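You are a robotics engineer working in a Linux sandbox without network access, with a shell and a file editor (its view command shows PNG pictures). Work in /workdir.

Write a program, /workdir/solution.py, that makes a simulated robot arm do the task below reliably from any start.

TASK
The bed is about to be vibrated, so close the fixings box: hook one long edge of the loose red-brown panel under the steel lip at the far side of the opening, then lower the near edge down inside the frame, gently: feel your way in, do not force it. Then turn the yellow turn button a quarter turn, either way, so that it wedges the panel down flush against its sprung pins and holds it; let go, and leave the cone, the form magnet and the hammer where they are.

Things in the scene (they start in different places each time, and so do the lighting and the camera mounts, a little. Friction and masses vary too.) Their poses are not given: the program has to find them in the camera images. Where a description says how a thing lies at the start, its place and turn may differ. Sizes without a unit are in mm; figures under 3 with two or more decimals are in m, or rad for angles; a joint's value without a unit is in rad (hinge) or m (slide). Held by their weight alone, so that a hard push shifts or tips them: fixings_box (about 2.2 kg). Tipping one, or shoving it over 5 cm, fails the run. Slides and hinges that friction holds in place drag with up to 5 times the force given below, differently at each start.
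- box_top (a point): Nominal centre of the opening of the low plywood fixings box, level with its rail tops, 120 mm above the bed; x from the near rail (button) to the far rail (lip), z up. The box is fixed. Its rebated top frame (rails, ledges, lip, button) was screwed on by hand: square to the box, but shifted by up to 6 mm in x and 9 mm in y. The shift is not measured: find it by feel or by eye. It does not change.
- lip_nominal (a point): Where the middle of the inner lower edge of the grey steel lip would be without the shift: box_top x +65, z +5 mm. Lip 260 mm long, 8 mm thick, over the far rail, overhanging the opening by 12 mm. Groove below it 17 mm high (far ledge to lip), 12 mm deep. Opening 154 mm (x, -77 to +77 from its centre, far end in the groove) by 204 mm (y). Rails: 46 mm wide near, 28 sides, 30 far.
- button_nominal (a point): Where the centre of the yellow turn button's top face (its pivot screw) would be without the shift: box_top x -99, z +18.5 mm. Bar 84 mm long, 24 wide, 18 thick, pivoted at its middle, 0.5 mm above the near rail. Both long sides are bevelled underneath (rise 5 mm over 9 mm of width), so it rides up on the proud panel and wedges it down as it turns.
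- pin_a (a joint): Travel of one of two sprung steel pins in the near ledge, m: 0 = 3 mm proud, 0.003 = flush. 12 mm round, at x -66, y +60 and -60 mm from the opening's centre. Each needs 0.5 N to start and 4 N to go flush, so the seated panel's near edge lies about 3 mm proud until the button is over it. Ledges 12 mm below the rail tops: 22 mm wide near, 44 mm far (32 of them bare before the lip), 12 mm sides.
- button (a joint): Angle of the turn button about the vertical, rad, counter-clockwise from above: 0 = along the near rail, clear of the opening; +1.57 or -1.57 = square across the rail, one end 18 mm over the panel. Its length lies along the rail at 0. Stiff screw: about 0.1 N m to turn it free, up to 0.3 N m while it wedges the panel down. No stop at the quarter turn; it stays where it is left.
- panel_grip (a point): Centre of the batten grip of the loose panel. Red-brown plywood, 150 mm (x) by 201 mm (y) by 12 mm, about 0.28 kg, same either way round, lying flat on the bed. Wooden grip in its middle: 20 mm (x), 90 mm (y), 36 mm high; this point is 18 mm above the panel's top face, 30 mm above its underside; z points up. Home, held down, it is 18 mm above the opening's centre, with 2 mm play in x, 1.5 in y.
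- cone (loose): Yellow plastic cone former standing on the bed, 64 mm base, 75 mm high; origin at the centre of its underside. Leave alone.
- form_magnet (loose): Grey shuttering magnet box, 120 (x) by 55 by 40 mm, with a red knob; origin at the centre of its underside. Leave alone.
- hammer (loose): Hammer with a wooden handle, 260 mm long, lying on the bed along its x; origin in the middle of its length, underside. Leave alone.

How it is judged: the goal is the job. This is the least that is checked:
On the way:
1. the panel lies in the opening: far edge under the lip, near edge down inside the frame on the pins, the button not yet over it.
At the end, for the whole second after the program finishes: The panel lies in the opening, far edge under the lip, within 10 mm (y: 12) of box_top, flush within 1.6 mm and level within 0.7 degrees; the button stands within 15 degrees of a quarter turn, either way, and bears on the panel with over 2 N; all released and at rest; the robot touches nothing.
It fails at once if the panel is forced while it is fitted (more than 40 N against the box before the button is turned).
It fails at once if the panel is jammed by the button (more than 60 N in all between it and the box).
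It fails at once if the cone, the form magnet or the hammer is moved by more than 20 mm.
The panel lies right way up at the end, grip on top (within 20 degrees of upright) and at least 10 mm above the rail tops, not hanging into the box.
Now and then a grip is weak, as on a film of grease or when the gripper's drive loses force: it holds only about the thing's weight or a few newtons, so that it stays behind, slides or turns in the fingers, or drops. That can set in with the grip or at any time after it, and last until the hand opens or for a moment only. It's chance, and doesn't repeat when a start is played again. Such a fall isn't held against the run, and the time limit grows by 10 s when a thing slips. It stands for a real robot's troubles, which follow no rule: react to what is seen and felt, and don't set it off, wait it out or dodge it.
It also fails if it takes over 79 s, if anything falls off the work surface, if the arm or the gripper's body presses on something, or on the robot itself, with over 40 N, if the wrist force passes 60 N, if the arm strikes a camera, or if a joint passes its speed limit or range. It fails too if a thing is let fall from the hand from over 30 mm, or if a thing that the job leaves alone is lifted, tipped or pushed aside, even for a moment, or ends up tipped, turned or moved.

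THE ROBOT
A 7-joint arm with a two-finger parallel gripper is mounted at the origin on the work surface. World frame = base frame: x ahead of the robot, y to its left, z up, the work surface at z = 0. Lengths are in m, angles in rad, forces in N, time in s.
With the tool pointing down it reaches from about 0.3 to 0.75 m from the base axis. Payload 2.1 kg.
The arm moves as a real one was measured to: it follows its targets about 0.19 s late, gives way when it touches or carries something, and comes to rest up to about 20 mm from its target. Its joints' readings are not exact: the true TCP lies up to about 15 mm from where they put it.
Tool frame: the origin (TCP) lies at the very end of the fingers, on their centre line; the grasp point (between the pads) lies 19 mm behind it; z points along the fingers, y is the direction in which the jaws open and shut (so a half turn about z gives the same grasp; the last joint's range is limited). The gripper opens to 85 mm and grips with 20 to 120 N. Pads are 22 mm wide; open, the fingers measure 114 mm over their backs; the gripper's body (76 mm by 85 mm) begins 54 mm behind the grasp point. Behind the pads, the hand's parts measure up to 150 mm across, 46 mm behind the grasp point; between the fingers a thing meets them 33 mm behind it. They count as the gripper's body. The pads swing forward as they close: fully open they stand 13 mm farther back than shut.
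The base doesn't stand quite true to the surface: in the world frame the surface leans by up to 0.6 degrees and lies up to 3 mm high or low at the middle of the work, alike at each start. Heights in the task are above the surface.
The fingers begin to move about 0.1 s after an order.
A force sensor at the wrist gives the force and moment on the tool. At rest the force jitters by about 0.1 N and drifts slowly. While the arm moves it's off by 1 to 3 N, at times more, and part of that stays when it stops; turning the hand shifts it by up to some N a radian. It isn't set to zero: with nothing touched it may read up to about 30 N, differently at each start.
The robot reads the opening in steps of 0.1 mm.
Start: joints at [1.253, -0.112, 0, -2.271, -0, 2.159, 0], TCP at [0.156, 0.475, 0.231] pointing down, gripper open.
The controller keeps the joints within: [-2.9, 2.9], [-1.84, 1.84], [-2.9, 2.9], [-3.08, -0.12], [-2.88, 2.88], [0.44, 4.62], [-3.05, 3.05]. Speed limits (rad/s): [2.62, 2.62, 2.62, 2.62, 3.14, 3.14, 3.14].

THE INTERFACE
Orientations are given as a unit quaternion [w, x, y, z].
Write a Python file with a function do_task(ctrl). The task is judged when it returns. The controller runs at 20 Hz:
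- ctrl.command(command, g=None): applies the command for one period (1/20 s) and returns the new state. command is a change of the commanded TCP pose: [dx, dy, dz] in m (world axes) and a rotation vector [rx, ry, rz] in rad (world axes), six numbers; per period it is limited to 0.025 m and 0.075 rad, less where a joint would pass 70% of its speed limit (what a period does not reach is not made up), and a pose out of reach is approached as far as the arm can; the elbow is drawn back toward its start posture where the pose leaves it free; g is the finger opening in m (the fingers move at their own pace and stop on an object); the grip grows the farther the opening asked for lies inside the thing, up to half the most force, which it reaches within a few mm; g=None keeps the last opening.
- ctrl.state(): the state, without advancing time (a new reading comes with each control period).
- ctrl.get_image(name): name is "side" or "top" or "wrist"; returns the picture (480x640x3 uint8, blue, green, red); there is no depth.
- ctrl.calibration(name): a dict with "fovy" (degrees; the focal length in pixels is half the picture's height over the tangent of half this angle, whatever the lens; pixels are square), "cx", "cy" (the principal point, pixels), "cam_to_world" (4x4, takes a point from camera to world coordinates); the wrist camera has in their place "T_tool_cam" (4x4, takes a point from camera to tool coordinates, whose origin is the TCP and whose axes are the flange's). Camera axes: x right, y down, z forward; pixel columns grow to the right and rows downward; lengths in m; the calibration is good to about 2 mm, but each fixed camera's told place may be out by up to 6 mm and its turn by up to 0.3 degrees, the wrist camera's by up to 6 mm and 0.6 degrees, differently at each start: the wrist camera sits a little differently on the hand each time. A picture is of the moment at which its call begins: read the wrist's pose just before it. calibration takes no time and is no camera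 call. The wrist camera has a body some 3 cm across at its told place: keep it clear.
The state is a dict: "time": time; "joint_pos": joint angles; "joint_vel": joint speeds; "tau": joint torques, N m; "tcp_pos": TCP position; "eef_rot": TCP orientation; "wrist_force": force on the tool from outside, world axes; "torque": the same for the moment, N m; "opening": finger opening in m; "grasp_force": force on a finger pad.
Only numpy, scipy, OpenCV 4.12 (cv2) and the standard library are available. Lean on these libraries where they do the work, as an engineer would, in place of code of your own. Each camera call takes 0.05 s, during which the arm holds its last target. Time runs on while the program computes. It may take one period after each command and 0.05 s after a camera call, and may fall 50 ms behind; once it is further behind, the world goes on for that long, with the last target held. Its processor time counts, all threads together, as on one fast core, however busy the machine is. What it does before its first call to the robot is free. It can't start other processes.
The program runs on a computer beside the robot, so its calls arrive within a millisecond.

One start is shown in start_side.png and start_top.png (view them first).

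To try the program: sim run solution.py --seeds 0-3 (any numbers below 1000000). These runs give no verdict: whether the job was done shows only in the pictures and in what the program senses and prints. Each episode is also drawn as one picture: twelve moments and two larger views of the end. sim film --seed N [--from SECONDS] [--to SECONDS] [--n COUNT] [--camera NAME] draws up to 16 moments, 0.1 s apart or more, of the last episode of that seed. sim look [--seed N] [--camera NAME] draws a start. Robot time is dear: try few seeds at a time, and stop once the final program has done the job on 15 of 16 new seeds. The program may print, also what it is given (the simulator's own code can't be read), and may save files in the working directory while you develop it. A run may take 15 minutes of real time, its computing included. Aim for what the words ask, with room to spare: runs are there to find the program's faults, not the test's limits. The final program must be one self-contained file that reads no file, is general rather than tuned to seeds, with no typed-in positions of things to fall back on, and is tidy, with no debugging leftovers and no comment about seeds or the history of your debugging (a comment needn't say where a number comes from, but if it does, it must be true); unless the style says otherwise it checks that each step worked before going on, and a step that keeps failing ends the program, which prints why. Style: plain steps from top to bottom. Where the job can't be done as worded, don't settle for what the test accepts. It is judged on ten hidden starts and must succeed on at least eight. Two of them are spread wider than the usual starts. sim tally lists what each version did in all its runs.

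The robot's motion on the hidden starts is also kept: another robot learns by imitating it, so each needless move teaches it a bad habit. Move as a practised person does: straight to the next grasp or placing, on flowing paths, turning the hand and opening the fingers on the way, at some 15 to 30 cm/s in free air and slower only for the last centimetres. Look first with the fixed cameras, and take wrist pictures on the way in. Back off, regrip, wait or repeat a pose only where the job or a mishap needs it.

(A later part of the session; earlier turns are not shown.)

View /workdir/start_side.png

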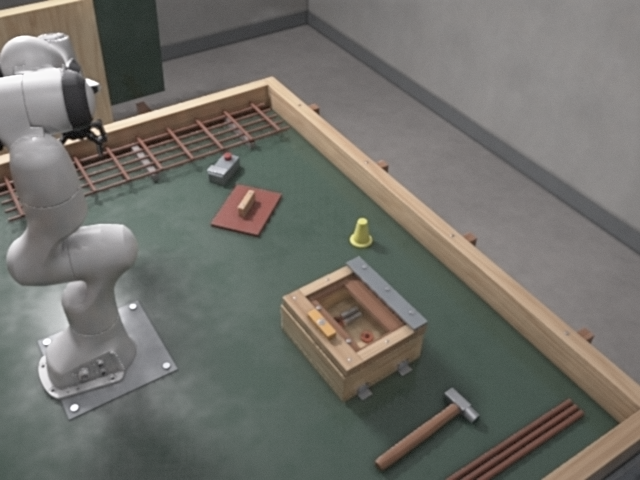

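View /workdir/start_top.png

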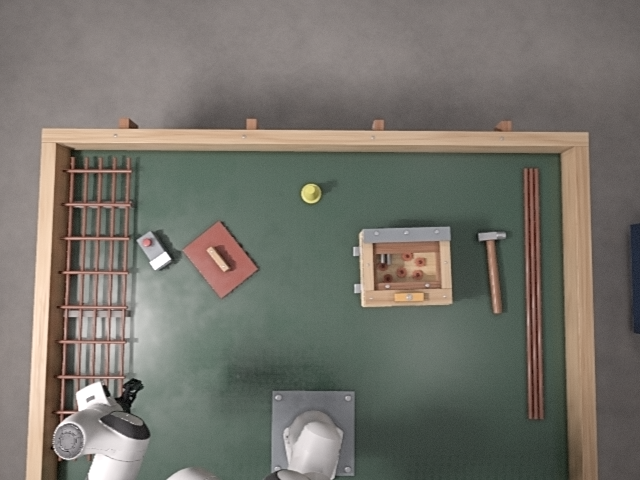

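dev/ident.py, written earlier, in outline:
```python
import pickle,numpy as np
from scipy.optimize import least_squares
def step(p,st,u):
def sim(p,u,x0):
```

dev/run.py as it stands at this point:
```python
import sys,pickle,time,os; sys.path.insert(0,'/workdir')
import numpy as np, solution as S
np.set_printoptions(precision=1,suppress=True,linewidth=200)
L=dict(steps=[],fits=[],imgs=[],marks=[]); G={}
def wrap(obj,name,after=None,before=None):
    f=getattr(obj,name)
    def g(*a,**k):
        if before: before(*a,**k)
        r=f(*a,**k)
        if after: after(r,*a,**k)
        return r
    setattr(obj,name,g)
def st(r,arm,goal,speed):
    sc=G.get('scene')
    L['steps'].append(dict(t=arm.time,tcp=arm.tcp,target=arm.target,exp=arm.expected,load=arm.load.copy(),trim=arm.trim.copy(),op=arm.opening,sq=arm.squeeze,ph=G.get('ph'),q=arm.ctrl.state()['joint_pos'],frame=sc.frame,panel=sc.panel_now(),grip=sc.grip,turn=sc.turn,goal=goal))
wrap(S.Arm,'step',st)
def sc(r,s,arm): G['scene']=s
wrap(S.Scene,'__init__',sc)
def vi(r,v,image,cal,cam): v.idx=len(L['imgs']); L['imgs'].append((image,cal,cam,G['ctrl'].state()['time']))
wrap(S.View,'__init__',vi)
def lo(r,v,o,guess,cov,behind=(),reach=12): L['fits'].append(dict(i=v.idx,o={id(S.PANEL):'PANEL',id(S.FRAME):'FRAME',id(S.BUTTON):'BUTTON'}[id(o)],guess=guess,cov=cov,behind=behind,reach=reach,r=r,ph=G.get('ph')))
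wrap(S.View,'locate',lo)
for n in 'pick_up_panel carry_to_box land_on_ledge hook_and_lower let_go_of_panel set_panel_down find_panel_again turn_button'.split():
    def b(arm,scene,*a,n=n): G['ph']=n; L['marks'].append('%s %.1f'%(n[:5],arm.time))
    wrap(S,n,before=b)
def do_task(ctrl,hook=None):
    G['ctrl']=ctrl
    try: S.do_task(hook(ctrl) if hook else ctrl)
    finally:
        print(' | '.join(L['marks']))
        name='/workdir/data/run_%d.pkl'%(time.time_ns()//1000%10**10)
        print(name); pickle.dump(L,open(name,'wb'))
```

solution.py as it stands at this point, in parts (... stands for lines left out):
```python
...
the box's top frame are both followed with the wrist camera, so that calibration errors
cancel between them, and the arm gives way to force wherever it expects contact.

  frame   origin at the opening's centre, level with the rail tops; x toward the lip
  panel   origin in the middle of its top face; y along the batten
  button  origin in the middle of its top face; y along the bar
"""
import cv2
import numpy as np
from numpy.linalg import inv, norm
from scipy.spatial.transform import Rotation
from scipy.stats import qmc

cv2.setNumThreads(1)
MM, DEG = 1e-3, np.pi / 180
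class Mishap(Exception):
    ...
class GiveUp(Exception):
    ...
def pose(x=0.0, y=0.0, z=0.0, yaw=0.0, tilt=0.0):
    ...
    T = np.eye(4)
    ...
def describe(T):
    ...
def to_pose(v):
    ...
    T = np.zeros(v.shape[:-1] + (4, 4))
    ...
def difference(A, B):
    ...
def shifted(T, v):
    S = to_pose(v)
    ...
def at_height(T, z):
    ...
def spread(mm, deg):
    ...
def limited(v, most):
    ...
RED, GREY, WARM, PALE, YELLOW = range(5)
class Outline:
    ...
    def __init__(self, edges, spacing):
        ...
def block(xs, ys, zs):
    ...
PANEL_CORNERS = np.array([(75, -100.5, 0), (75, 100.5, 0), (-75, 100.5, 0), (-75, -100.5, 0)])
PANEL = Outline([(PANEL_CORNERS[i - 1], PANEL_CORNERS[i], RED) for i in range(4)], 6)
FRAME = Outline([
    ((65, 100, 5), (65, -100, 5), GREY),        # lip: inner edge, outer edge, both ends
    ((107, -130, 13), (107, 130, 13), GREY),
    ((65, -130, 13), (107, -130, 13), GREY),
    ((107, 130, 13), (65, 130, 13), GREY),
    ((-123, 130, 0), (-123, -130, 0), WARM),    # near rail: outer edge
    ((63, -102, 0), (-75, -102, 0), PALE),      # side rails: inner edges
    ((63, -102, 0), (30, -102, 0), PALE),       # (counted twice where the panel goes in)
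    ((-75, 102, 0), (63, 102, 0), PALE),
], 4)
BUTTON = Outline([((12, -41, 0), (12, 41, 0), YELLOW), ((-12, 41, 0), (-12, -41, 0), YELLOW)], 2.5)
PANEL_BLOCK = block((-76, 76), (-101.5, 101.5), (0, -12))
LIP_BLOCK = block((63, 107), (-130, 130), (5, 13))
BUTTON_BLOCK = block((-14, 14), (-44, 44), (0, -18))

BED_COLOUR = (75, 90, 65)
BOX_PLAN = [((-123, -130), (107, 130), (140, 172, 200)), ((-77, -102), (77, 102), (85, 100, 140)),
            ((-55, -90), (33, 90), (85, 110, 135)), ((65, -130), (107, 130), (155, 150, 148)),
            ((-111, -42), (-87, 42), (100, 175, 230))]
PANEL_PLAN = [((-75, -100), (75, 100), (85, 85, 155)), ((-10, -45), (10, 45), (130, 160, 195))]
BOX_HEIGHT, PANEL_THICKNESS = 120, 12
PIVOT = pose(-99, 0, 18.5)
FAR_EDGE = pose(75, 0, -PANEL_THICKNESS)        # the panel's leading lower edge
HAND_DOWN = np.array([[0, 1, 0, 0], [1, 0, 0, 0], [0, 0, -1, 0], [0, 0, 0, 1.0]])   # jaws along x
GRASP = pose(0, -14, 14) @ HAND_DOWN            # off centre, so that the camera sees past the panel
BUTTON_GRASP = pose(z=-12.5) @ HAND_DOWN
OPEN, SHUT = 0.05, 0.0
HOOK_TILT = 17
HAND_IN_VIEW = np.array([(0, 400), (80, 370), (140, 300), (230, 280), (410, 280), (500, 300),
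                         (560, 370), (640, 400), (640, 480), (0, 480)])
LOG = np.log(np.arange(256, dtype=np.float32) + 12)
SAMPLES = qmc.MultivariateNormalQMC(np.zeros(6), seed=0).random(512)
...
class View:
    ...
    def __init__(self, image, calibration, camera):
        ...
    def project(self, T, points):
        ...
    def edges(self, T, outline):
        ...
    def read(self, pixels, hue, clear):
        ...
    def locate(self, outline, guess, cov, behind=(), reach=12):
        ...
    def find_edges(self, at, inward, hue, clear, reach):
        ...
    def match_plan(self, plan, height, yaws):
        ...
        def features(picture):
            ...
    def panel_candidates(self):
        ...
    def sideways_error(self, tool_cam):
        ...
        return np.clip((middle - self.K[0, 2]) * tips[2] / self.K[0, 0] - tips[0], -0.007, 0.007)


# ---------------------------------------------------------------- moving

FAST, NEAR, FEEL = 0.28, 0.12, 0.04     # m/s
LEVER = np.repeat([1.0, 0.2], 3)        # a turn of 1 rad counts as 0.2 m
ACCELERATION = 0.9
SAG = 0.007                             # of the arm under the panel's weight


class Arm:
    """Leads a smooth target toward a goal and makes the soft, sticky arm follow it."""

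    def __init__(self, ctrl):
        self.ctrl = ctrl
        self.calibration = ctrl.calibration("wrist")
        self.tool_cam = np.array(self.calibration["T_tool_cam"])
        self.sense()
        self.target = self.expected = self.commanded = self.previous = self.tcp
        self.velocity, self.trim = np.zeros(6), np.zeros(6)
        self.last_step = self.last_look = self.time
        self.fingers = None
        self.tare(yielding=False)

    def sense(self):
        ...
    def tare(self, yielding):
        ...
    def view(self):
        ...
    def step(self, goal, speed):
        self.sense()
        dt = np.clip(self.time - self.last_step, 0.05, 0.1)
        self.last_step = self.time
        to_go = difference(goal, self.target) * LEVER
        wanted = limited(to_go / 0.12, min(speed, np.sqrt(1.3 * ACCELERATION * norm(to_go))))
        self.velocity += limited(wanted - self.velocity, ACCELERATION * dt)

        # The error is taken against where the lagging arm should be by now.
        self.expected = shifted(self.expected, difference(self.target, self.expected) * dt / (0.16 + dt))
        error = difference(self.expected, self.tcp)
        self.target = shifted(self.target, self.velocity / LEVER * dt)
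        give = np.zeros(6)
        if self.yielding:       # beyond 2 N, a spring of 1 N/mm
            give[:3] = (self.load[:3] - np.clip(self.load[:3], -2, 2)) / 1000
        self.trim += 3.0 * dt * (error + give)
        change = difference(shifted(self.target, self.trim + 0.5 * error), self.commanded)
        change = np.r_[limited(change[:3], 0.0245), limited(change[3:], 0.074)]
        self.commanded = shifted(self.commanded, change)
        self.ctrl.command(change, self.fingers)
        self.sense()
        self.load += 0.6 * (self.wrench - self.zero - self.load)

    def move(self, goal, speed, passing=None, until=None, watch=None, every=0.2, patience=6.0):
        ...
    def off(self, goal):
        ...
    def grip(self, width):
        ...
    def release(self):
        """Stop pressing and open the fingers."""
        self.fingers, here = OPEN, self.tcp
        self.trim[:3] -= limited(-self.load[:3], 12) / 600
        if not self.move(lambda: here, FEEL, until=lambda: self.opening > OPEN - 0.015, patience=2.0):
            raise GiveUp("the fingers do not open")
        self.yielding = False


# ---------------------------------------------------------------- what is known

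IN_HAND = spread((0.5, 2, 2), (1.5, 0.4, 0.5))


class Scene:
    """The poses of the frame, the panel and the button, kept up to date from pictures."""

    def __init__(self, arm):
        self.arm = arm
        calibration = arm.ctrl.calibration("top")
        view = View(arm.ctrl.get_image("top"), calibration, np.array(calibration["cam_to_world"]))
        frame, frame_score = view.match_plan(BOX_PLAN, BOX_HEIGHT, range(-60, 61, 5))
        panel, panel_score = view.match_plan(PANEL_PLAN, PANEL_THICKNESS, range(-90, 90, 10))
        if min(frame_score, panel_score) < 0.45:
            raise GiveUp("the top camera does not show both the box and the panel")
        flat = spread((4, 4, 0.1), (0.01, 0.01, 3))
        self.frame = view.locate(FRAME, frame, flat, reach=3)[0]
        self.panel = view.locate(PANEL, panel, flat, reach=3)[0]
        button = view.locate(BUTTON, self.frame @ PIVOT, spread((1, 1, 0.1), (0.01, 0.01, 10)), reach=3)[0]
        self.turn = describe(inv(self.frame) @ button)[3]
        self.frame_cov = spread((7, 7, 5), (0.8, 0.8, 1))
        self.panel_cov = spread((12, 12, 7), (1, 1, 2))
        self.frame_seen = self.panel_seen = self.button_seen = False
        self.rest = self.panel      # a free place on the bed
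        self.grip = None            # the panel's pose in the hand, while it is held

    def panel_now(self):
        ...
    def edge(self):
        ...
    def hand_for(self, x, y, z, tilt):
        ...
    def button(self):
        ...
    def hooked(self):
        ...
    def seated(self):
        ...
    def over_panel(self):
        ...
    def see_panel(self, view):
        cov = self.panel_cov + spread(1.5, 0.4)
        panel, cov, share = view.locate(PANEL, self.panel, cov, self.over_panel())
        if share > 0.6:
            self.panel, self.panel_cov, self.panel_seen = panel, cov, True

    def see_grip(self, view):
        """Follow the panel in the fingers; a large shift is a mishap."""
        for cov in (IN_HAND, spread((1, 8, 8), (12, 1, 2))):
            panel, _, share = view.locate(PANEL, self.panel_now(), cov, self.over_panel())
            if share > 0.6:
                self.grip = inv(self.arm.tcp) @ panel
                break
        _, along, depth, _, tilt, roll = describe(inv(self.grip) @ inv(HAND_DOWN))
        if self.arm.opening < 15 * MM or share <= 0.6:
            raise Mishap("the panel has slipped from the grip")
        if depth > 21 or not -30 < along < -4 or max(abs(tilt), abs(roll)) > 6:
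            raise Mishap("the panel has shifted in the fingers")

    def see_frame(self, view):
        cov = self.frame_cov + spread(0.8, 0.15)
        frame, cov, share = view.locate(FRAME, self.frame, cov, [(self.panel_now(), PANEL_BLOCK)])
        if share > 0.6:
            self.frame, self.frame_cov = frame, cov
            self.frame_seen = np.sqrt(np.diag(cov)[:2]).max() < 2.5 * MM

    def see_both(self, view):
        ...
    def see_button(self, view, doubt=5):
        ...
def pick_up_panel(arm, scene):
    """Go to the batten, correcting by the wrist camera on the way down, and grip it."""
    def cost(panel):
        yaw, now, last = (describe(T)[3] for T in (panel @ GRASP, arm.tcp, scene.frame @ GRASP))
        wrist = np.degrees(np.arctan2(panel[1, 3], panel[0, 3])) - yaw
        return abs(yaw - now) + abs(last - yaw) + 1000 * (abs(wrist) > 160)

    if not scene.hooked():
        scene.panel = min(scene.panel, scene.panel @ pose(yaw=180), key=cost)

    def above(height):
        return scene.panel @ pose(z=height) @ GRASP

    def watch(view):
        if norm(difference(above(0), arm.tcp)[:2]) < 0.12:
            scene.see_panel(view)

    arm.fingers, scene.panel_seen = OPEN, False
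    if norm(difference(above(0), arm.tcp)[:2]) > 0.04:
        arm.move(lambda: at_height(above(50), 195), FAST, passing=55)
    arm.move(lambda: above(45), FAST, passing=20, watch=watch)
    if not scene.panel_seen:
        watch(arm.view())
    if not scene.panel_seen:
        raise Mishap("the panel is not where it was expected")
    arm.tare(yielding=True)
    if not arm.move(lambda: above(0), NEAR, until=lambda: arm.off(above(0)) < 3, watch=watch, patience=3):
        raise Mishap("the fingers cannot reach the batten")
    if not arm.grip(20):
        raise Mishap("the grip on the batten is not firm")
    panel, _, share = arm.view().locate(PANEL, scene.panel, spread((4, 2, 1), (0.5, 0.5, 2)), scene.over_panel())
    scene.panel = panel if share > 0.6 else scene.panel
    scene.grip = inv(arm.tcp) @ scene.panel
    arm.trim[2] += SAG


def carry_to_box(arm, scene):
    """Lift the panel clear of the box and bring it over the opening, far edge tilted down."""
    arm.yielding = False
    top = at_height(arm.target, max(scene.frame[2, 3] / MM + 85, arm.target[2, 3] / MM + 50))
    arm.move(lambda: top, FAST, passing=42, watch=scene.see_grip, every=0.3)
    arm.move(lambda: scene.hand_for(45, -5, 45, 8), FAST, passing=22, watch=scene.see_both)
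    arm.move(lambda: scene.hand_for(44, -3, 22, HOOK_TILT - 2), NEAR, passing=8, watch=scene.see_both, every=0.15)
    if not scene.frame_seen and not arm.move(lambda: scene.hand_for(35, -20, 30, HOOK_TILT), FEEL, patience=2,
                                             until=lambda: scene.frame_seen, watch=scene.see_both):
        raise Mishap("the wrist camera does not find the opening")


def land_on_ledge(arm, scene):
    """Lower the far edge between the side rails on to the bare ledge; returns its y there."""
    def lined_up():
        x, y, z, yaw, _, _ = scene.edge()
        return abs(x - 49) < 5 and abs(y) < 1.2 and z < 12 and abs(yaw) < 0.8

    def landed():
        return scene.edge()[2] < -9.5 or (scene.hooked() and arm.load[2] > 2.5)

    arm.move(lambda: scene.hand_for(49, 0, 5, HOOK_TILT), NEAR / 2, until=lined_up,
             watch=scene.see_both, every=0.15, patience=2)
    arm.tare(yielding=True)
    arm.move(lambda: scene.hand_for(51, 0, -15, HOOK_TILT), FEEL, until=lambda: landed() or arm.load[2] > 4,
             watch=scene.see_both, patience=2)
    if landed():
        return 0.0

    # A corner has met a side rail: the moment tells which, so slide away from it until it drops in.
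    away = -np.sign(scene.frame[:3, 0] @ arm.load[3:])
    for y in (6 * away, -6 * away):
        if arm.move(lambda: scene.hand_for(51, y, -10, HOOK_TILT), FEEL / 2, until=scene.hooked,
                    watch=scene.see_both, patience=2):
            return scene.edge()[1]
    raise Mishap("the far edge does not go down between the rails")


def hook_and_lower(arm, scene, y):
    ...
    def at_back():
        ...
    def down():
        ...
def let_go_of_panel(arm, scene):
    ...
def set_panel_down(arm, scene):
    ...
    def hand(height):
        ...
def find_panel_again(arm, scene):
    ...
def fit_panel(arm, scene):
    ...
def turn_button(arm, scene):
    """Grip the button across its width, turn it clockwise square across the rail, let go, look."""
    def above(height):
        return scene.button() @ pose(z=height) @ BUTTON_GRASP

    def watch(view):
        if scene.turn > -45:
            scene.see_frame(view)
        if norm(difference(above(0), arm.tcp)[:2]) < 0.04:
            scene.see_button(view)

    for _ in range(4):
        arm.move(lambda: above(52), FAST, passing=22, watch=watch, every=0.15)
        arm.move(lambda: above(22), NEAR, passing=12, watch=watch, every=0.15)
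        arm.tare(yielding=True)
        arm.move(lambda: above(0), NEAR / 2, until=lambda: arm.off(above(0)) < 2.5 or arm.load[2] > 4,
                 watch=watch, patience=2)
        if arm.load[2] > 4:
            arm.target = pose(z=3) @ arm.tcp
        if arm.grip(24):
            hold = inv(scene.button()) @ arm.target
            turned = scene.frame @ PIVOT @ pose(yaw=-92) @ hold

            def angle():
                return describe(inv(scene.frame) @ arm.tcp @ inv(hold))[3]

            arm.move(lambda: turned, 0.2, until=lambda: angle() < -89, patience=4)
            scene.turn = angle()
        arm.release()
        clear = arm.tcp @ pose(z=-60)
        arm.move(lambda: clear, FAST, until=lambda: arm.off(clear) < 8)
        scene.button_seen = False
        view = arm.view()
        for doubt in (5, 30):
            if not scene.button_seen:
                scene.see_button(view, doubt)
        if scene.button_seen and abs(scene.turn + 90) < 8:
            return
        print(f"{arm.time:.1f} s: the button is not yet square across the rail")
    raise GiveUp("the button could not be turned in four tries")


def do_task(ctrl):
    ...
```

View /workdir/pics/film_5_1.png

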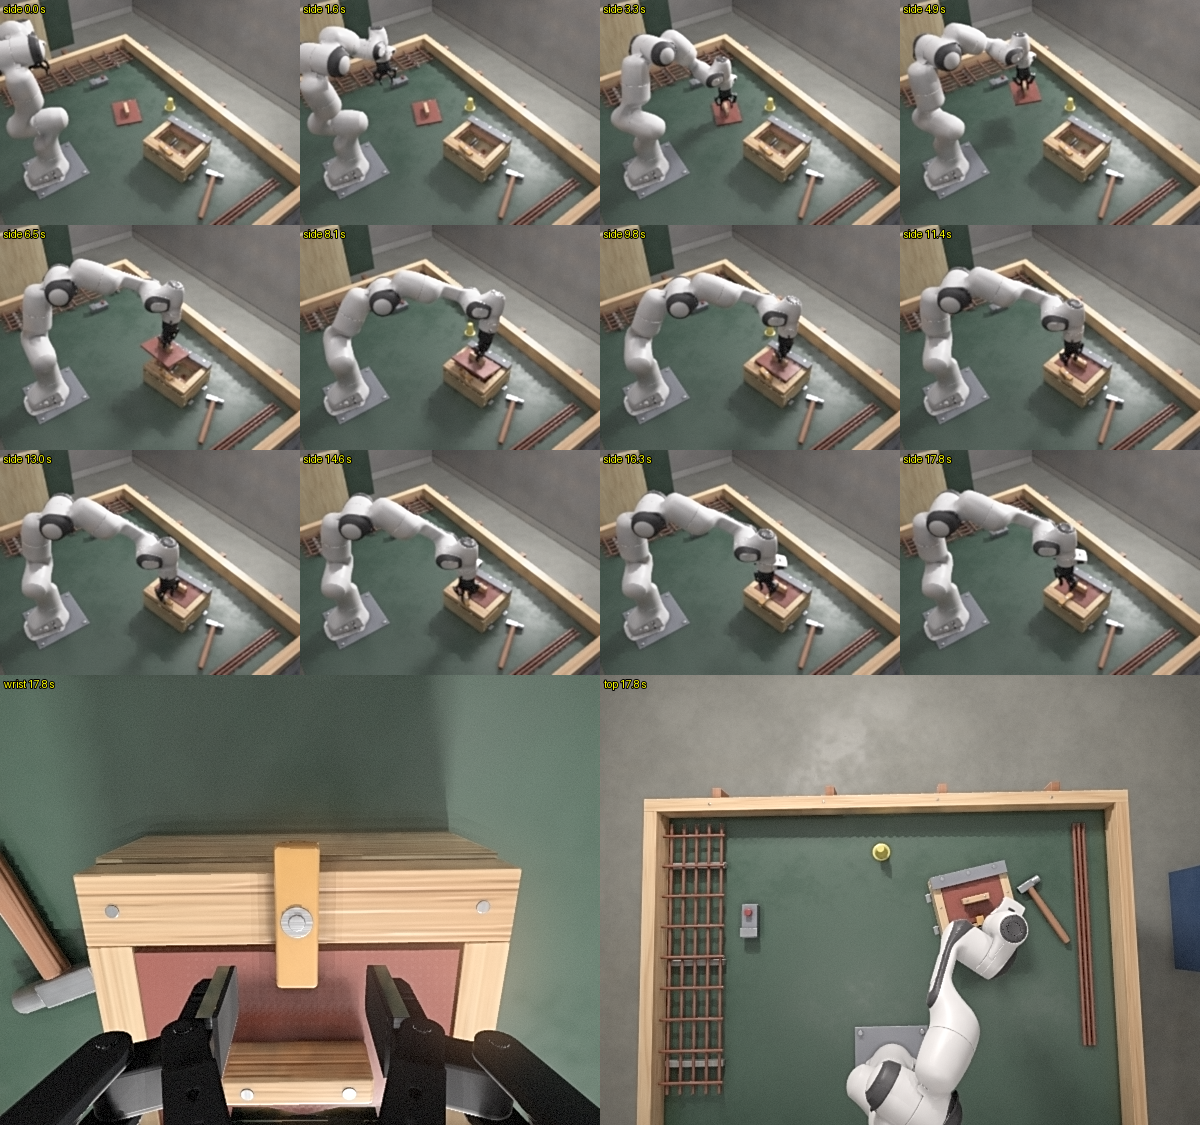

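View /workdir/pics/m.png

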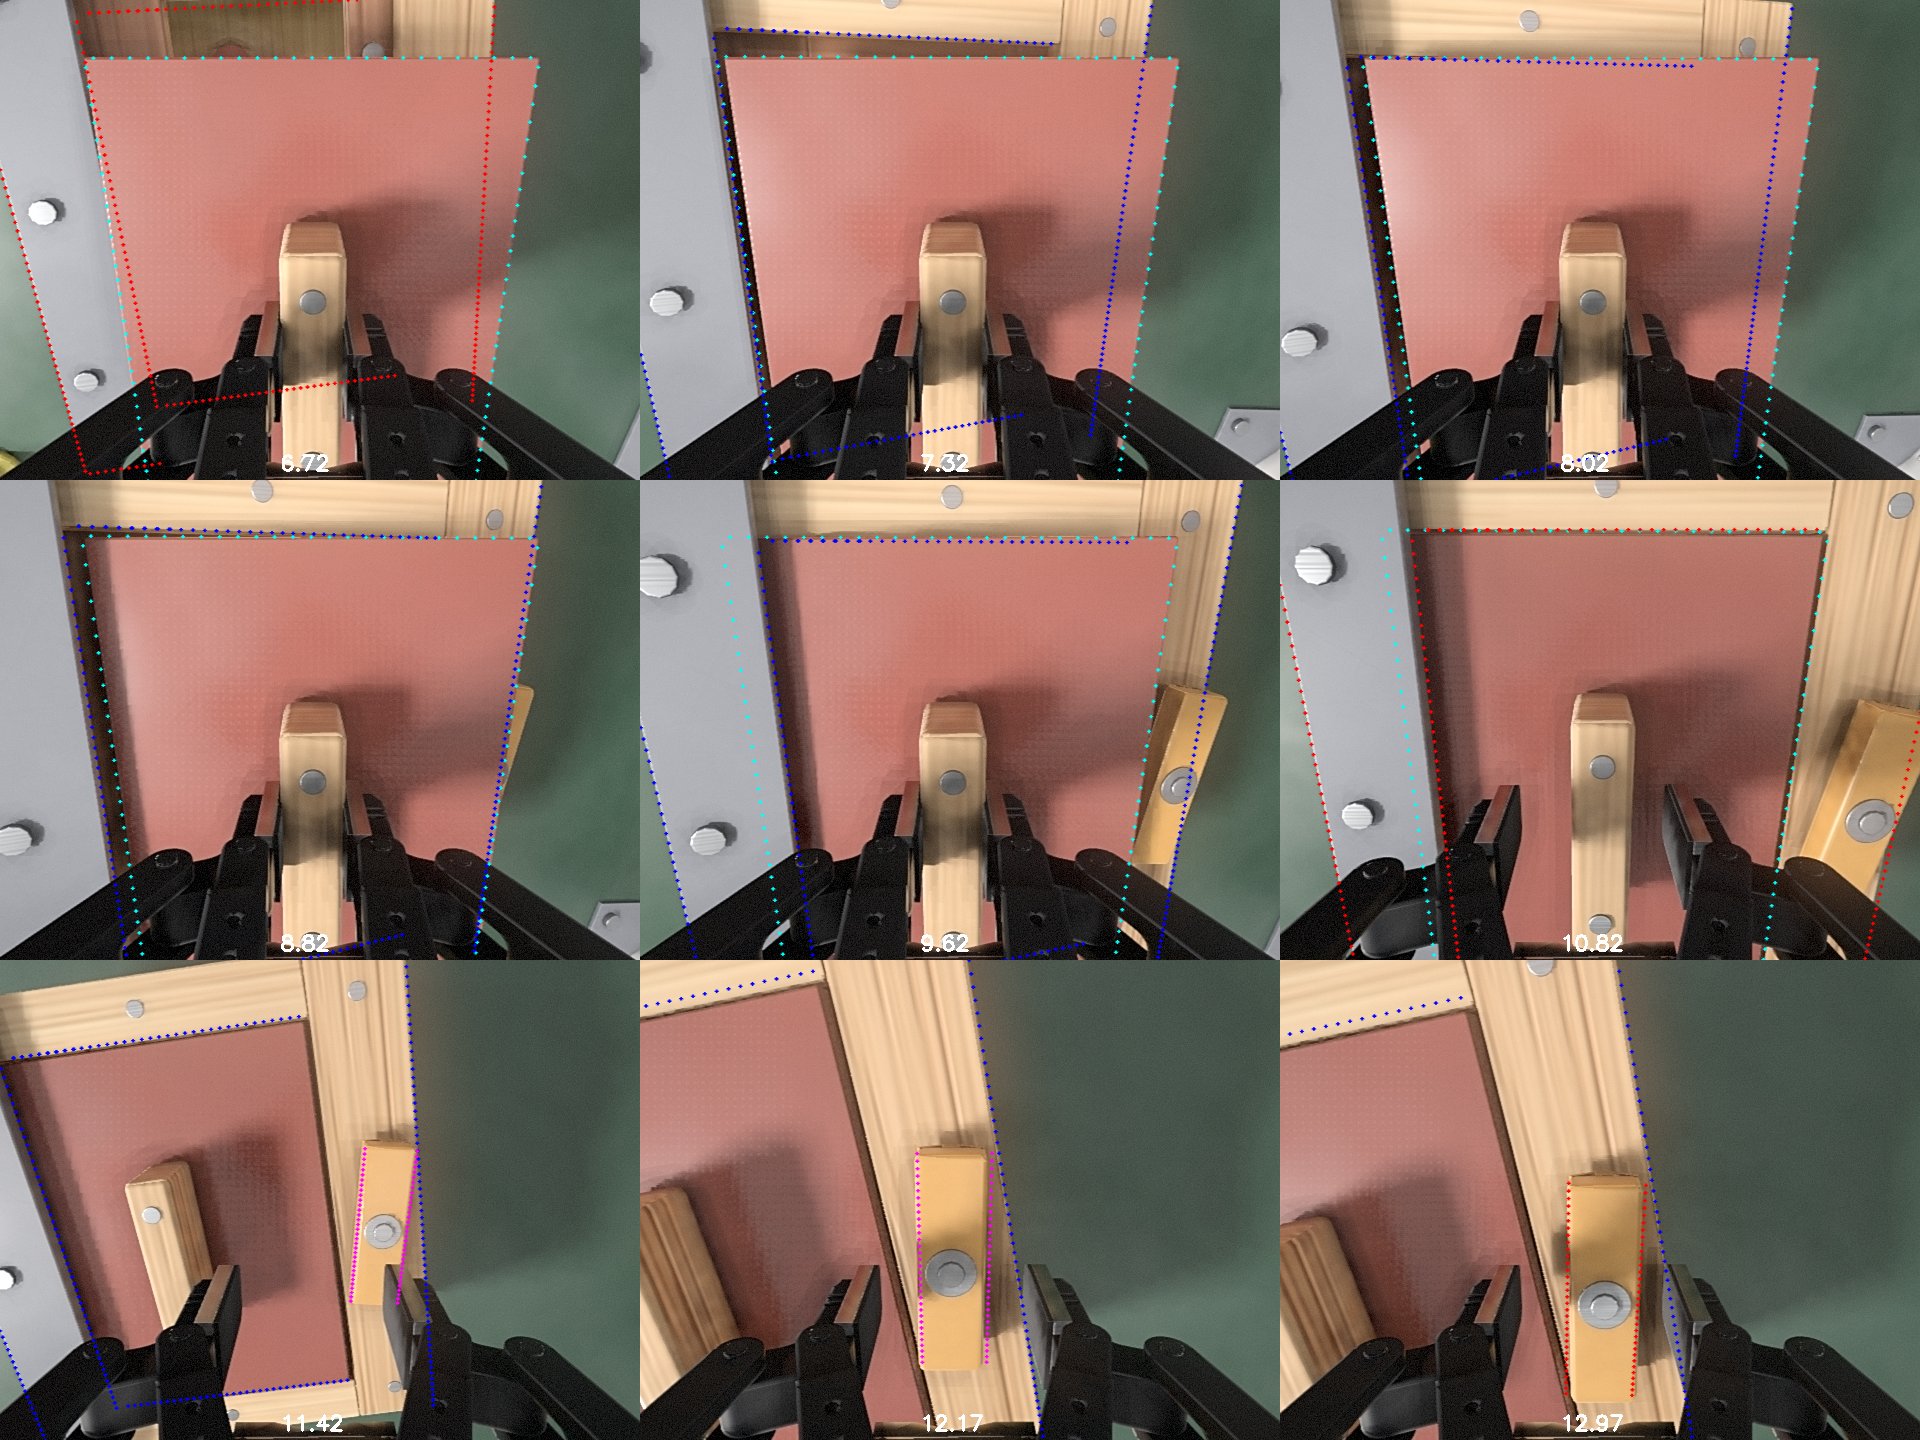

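```bash
cd /workdir; cat > dev/ident.py <<'E'
import pickle,numpy as np
from scipy.optimize import least_squares
np.set_printoptions(precision=3,suppress=True,linewidth=200)
def prep(log,ci,t0,t1):
    log=[l for l in log if t0<l[0]['time']<t1]
    t=np.array([l[0]['time'] for l in log]); X=np.array([l[2][:3,3] for l in log]); U=np.array([l[ci][:3,3] for l in log])
    cyl=lambda P: np.c_[np.hypot(P[:,0],P[:,1]),np.arctan2(P[:,1],P[:,0])*.55,P[:,2]]
    return t,cyl(X),cyl(U)
l1=pickle.load(open('data/exp1.pkl','rb'))[0]; l2=pickle.load(open('data/exp2.pkl','rb'))[0]
D=[prep(l1,1,0,7),prep(l1,1,8.5,14),prep(l2,3,0,16.1)]
def step(p,st,u):
    w,z,tau,fr,d=p; x,v,f,q=st
    for k in range(10):
        h=.005
        f+=h*((u[1] if k*h>=d else u[0])-f)/tau
        q=min(1,max(-1,q+h*v/.001*(1-q*(1 if v>0 else -1))))
        v+=h*(w*w*(f-x-fr*q)-2*z*w*v); x+=h*v
    return x,v,f,q
def sim(p,t,u,x):
    st=(x[0],(x[1]-x[0])/.05,u[0],0);o=[x[0]]
    for i in range(1,len(u)):
        for k in range(int(round((t[i]-t[i-1])/.05))-1): st=step(p,st,(u[i-1],u[i-1]))
        st=step(p,st,(u[i-1],u[i])); o.append(st[0])
    return np.array(o)
if __name__=='__main__':
  P=[]
  for ax in range(3):
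    best=None
    for d in (0,.025,.05):
        def res(p):
            r=[(sim((*p,d),t,U[:,ax],X[:,ax])-X[:,ax])[6:] for t,X,U in D]; return np.concatenate([a-a.mean() for a in r])
        r=least_squares(res,[9,.5,.04,.003],bounds=([1,0,.006,0],[30,3,1,.02]),x_scale=[5,.5,.05,.003])
        print(ax,d,r.x,np.std(r.fun)*1e3)
        if best is None or r.cost<best[0]: best=(r.cost,(*r.x,d))
    P.append(best[1])
  pickle.dump(P,open('data/plant.pkl','wb'))
E
python3 dev/ident.py
```

```text
0 0 [7.682 0.531 0.122 0.002] 1.751545061288722
0 0.025 [8.012 0.587 0.088 0.002] 1.7421360357972442
0 0.05 [8.356 0.621 0.062 0.002] 1.7346462512318084
1 0 [8.138 0.371 0.113 0.001] 1.5616150990633197
1 0.025 [8.781 0.386 0.091 0.001] 1.5245566665627093
1 0.05 [9.326 0.418 0.064 0.001] 1.512607621736757
2 0 [7.586 0.53  0.087 0.002] 1.7037599354912896
2 0.025 [8.04  0.546 0.067 0.002] 1.6789903702768438
2 0.05 [8.46  0.562 0.046 0.002] 1.6691725336222893
```

```bash
cd /workdir; cat > dev/tune.py <<'E'
from ident import *
import itertools
P=pickle.load(open('data/plant.pkl','rb'))
def run(p,D,sp,acc,tt,lag,kp,ki,kd,every,dist):
    st=(0,0,0,0);r=v=I=0;u0=0;t=0;last=-.05;H=[(-1,0)];X=[];ep=0;look=0
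    while t<D/sp+2.2:
        if every and t-look>every-.01:
            look=t; st=step(p,st,(u0-dist,u0-dist)); t+=.05; X.append(st[0])
        dt=t-last; last=t
        g=D-r; w=np.sign(g)*min(abs(g)/tt,sp,np.sqrt(1.3*acc*abs(g))); v+=np.clip(w-v,-acc*dt,acc*dt); r+=v*dt; H.append((t,r))
        e=np.interp(t-lag,*zip(*H))-st[0]; I+=ki*dt*e
        u=r+I+kp*e+kd*(e-ep)/dt; ep=e; u=u0+np.clip(u-u0,-.0245,.0245)
        st=step(p,st,(u0-dist,u-dist));u0=u;t+=.05;X.append(st[0])
    X=np.array(X); bad=np.nonzero(abs(X-D)>.0015)[0]
    return max(0,X.max()-D)*1e3,(bad[-1]+1)*.05-D/sp,abs(X[-10:]-D).mean()*1e3
R=[]
for c in itertools.product((.6,.9),(.12,.2,.28),(.19,.22,.25),(0,.3,.6),(2,3),(0,.06)):
    o=np.array([run((*p[:3],fr,p[4]),D,sp,*c,ev,di) for p,fr in zip(P,(.002,.004,.003)) for D,sp,ev,di in ((.3,.26,.2,.003),(.15,.26,0,-.003),(.04,.12,.15,0),(.01,.04,.2,.002))])
    R.append((o[:,0].mean()*.1+o[:,1].mean()+o[:,2].mean()*.3,c,o.mean(0),o.max(0)))
for r in sorted(R,key=lambda r:r[0])[:20]: print(round(r[0],2),*r[1:])
E
python3 dev/tune.py
```

```text
0.76 (0.9, 0.28, 0.22, 0.6, 3, 0.06) [0.631 0.634 0.208] [3.917 1.046 0.387]
0.77 (0.9, 0.28, 0.22, 0.3, 3, 0.06) [0.751 0.659 0.136] [5.424 1.173 0.345]
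0.78 (0.6, 0.28, 0.22, 0.3, 3, 0.06) [0.688 0.663 0.153] [4.5   1.223 0.354]
0.78 (0.9, 0.28, 0.25, 0.6, 3, 0.06) [0.155 0.738 0.104] [0.641 1.123 0.282]
0.8 (0.9, 0.28, 0.25, 0.3, 3, 0.06) [0.188 0.751 0.09 ] [0.845 1.223 0.235]
0.81 (0.6, 0.28, 0.22, 0.6, 3, 0.06) [0.573 0.684 0.217] [2.309 1.096 0.526]
0.81 (0.9, 0.28, 0.25, 0.6, 3, 0) [0.431 0.738 0.108] [1.908 1.246 0.253]
0.82 (0.9, 0.28, 0.25, 0.3, 3, 0) [0.347 0.746 0.127] [2.186 1.146 0.309]
0.82 (0.9, 0.28, 0.25, 0.6, 2, 0) [0.227 0.721 0.263] [1.14  1.346 0.698]
0.83 (0.6, 0.28, 0.25, 0.6, 3, 0.06) [0.165 0.776 0.111] [0.586 1.273 0.28 ]
0.83 (0.6, 0.28, 0.25, 0.6, 3, 0) [0.39  0.759 0.106] [2.195 1.196 0.238]
0.84 (0.6, 0.28, 0.25, 0.3, 3, 0.06) [0.13  0.801 0.086] [0.559 1.323 0.22 ]
0.84 (0.6, 0.28, 0.25, 0.3, 3, 0) [0.352 0.767 0.133] [2.394 1.173 0.349]
0.85 (0.9, 0.2, 0.25, 0.6, 3, 0.06) [1.526 0.651 0.17 ] [5.867 1.146 0.294]
0.87 (0.9, 0.28, 0.22, 0.6, 3, 0) [1.638 0.68  0.097] [5.383 1.046 0.341]
0.87 (0.6, 0.28, 0.25, 0.6, 2, 0) [0.237 0.771 0.259] [1.033 1.396 0.743]
0.87 (0.6, 0.28, 0.25, 0.3, 2, 0) [0.23  0.788 0.213] [1.58  1.173 0.836]
0.89 (0.9, 0.28, 0.25, 0.6, 2, 0.06) [0.242 0.796 0.228] [1.312 1.123 0.901]
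0.9 (0.9, 0.2, 0.25, 0.6, 2, 0.06) [1.096 0.696 0.328] [4.959 1.646 0.975]
0.91 (0.6, 0.28, 0.22, 0.6, 3, 0) [1.242 0.751 0.109] [4.192 1.296 0.431]
```

```bash
cd /workdir; python3 - <<'E'
s=open('solution.py').read()
def rep(a,b,n=1):
    global s
    assert s.count(a)>=1,a
    s=s.replace(a,b)
rep('''ACCELERATION = 0.9
''','''ACCELERATION = 0.8                      # m/s^2
LAG = 0.23                              # s, from a target to the reading that answers it
''')
rep('''        self.target = self.expected = self.commanded = self.previous = self.tcp
        self.velocity, self.trim = np.zeros(6), np.zeros(6)
        self.last_step = self.last_look = self.time
''','''        self.target = self.commanded = self.tcp
        self.velocity, self.trim, self.error = np.zeros((3, 6))
        self.history = deque([(self.time, self.target)], maxlen=8)
        self.last_look = self.time
''')
rep('''import cv2
''','''from collections import deque

import cv2
''')
a=s.index("        dt = np.clip(self.time - self.last_step"); b=s.index("        change = np.r_[limited(")
s=s[:a]+'''        dt = np.clip(self.time - self.history[-1][0], 0.05, 0.1)
        to_go = difference(goal, self.target) * LEVER
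        self.velocity += limited(limited(to_go / 0.24, speed) - self.velocity, ACCELERATION * dt)
        self.target = shifted(self.target, self.velocity / LEVER * dt)
        self.history.append((self.time, self.target))

        # PID on the error from where the lagging arm should be by now.
        times, errors = zip(*[(t, difference(target, self.tcp)) for t, target in self.history])
        error = np.array([np.interp(self.time - LAG, times, axis) for axis in np.transpose(errors)])
        give = np.zeros(6)
        if self.yielding:       # beyond 2 N, a spring of 1 N/mm
            give[:3] = (self.load[:3] - np.clip(self.load[:3], -2, 2)) / 1000
        self.trim += 3.0 * dt * (error + give)
        correction = self.trim + 0.5 * error + 0.06 * (error - self.error) / dt
        self.error = error
        change = difference(shifted(self.target, correction), self.commanded)
'''+s[b:]
rep('''        self.fingers, here = OPEN, self.tcp
        self.trim[:3] -= limited(-self.load[:3], 12) / 600
''','''        self.fingers, self.yielding, here = OPEN, False, self.tcp
        self.trim[:3] += limited(self.load[:3], 12) / 600
''')
rep('''            raise GiveUp("the fingers do not open")
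        self.yielding = False
''','''            raise GiveUp("the fingers do not open")
''')
rep("IN_HAND = spread((0.5, 2, 2), (1.5, 0.4, 0.5))","IN_HAND = spread((0.2, 0.8, 0.4), (0.25, 0.15, 0.2))")
rep("((12, -41, 0), (12, 41, 0), YELLOW), ((-12, 41, 0), (-12, -41, 0), YELLOW)","((11.5, -41, 0), (11.5, 41, 0), YELLOW),\n                  ((-11.5, 41, 0), (-11.5, -41, 0), YELLOW)")
rep('''        frame, cov, share = view.locate(FRAME, self.frame, cov, [(self.panel_now(), PANEL_BLOCK)])
''','''        behind = [(self.panel_now(), PANEL_BLOCK), (self.button(), BUTTON_BLOCK)]
        frame, cov, share = view.locate(FRAME, self.frame, cov, behind)
''')
rep('''        if share > 0.6:
            self.panel, self.panel_cov, self.panel_seen = panel, cov, True
''','''        if share > 0.6:
            if self.by_top_camera:      # the error between the two cameras is much the same at the box
                self.frame[:3, 3] += panel[:3, 3] - self.panel[:3, 3]
                self.by_top_camera = False
            self.panel, self.panel_cov, self.panel_seen = panel, cov, True
''')
rep('''        self.rest = self.panel  ''','''        self.by_top_camera = True
        self.rest = self.panel  ''')
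rep('''        arm.move(lambda: above(0), NEAR / 2, until=lambda: arm.off(above(0)) < 2.5 or arm.load[2] > 4,
                 watch=watch, patience=2)''','''        arm.move(lambda: above(0), NEAR, until=lambda: arm.off(above(0)) < 3 or arm.load[2] > 4, patience=2)''')
rep('''        arm.move(lambda: clear, FAST, until=lambda: arm.off(clear) < 8)
''','''        arm.move(lambda: clear, FAST, until=lambda: arm.off(clear) < 3, patience=2)
''')
rep("arm.move(lambda: above(52), FAST, passing=22,","arm.move(lambda: above(52), FAST, passing=30,")
rep("arm.move(lambda: above(22), NEAR, passing=12,","arm.move(lambda: above(20), NEAR, passing=16,")
rep("arm.move(lambda: above(45), FAST, passing=20,","arm.move(lambda: above(35), FAST, passing=28,")
rep("FAST, passing=55)","FAST, passing=70)")
rep("scene.hand_for(45, -5, 45, 8), FAST, passing=22","scene.hand_for(45, -5, 45, 8), FAST, passing=30")
rep("NEAR, passing=8,","NEAR, passing=15,")
rep("        away = -np.sign(scene.frame[:3, 0] @ arm.load[3:])" [4:],"    moment = arm.load[3:] - np.cross(SENSOR_BEHIND * arm.tcp[:3, 2], arm.load[:3])\n    away = -np.sign(scene.frame[:3, 0] @ moment)")
rep('''SAG = 0.007 ''','''SENSOR_BEHIND = 0.2                     # the wrist sensor, from the TCP
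SAG = 0.007 ''')
open('solution.py','w').write(s)
r=open('dev/run.py').read()
r=r.replace("exp=arm.expected","exp=S.shifted(arm.tcp,arm.error)").replace("frame=sc.frame,","frame=sc.frame.copy(),").replace("G['scene']=s","G['scene']=s; G['f0']=s.frame.copy(); G['p0']=s.panel.copy()")
r=r.replace("        print(' | '","""        try:
            st=L['steps']; pk=[s for s in st if s['ph']=='pick_up_panel'][-1]; ld=[s for s in st if s['ph']=='land_on_ledge'][-1]
            print('off panel',(pk['panel']-G['p0'])[:3,3]*1e3,'frame',(ld['frame']-G['f0'])[:3,3]*1e3,'grip',S.describe(S.inv(ld['grip'])@S.inv(S.HAND_DOWN)),'land',S.describe(S.inv(ld['frame'])@ld['panel']@S.FAR_EDGE))
            print('maxF',{p[:4]:round(float(max(np.linalg.norm(s['load'][:3]) for s in st if s['ph']==p)),1) for p in dict.fromkeys(s['ph'] for s in st)},'turn0 %.0f'%st[0]['turn'],'Mz %.2f'%max(s['load'][5] for s in st),'q7 %.2f %.2f'%(min(s['q'][6] for s in st),max(s['q'][6] for s in st)))
        except Exception as e: print(e)
        print(' | '""")
open('dev/run.py','w').write(r)
E
sim run dev/run.py --seeds 0,2,4,5
```

```text
seed 0: ran (18.29 s, 0.24 s of it while the program computed)
  peaks (forces smoothed over 0.04 s; joint_speed as a share of its limit): {'wrist_N': 12.84, 'joint_speed': 0.34}
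  printed:
    16.9 s: panel seated, button at -87 degrees
    off panel [ -1.6 -13.6   4.7] frame [ 2.1 -9.2  2. ] grip [ -2.  -12.1  13.2   0.    0.4   0.2] land [ 48.1  -1.3 -10.8   0.1  17.9  -0.3]
    maxF {'pick': 4.3, 'carr': 5.3, 'land': 5.5, 'hook': 14.9, 'let_': 3.7, 'turn': 10.4} turn0 8 Mz 0.29 q7 -1.24 0.51
    pick_ 0.3 | carry 4.8 | land_ 7.3 | hook_ 8.7 | let_g 10.7 | turn_ 11.2
    /workdir/data/run_2342973355.pkl
seed 2: ran (13.65 s, 0.3 s of it while the program computed)
  peaks (forces smoothed over 0.04 s; joint_speed as a share of its limit): {'wrist_N': 9.08, 'joint_speed': 0.35}
  printed:
    10.6 s: the panel has shifted in the fingers
    12.2 s: stopped, because the panel has fallen so that its batten cannot be gripped
    off panel [-12.   -6.7   2.2] frame [ 0.2 -5.6  0.3] grip [  0.2 -14.4  13.    0.8  -0.1   0.3] land [ 47.7  -2.3 -10.   -0.1  17.8  -0.4]
    maxF {'pick': 2.4, 'carr': 5.2, 'land': 3.9, 'hook': 10.0, 'let_': 11.6, 'find': 6.2} turn0 3 Mz 0.21 q7 -2.37 -0.00
    pick_ 0.3 | carry 5.3 | land_ 8.5 | hook_ 9.8 | set_p 10.6 | let_g 10.6 | find_ 11.2
    /workdir/data/run_2350971336.pkl
seed 4: ran (18.44 s, 0.24 s of it while the program computed)
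  peaks (forces smoothed over 0.04 s; joint_speed as a share of its limit): {'wrist_N': 14.87, 'joint_speed': 0.34}
  printed:
    17.1 s: panel seated, button at -90 degrees
    off panel [  4.9 -10.4  -2. ] frame [  8.7 -10.5  -5.2] grip [ -1.5 -13.9  13.9  -0.1   0.1   0. ] land [47.9 -0.6 -8.8  0.  17.9 -0.2]
    maxF {'pick': 3.5, 'carr': 6.0, 'land': 4.3, 'hook': 16.2, 'let_': 4.7, 'turn': 9.5} turn0 1 Mz 0.41 q7 -1.50 0.47
    pick_ 0.3 | carry 5.6 | land_ 7.8 | hook_ 9.3 | let_g 11.3 | turn_ 11.9
    /workdir/data/run_2344846043.pkl
seed 5: ran (17.46 s, 0.31 s of it while the program computed)
  peaks (forces smoothed over 0.04 s; joint_speed as a share of its limit): {'wrist_N': 15.9, 'joint_speed': 0.36}
  printed:
    16.0 s: panel seated, button at -89 degrees
    off panel [  1.6 -12.9   0.4] frame [ -1.5 -16.7  -1.3] grip [ -1.2 -12.3  12.4   0.2   0.2   0.2] land [49.4 -0.5 -9.1  0.1 17.4  0. ]
    maxF {'pick': 2.4, 'carr': 5.5, 'land': 3.4, 'hook': 17.0, 'let_': 4.8, 'turn': 9.4} turn0 11 Mz 0.35 q7 -2.23 0.00
    pick_ 0.3 | carry 4.2 | land_ 6.8 | hook_ 8.2 | let_g 10.1 | turn_ 10.6
    /workdir/data/run_2342065915.pkl
seed 0 drawn, picture: /workdir/pics/film_9_0.png
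seed 2 drawn, picture: /workdir/pics/film_9_2.png
seed 4 drawn, picture: /workdir/pics/film_9_4.png
seed 5 drawn, picture: /workdir/pics/film_9_5.png
4 run
```

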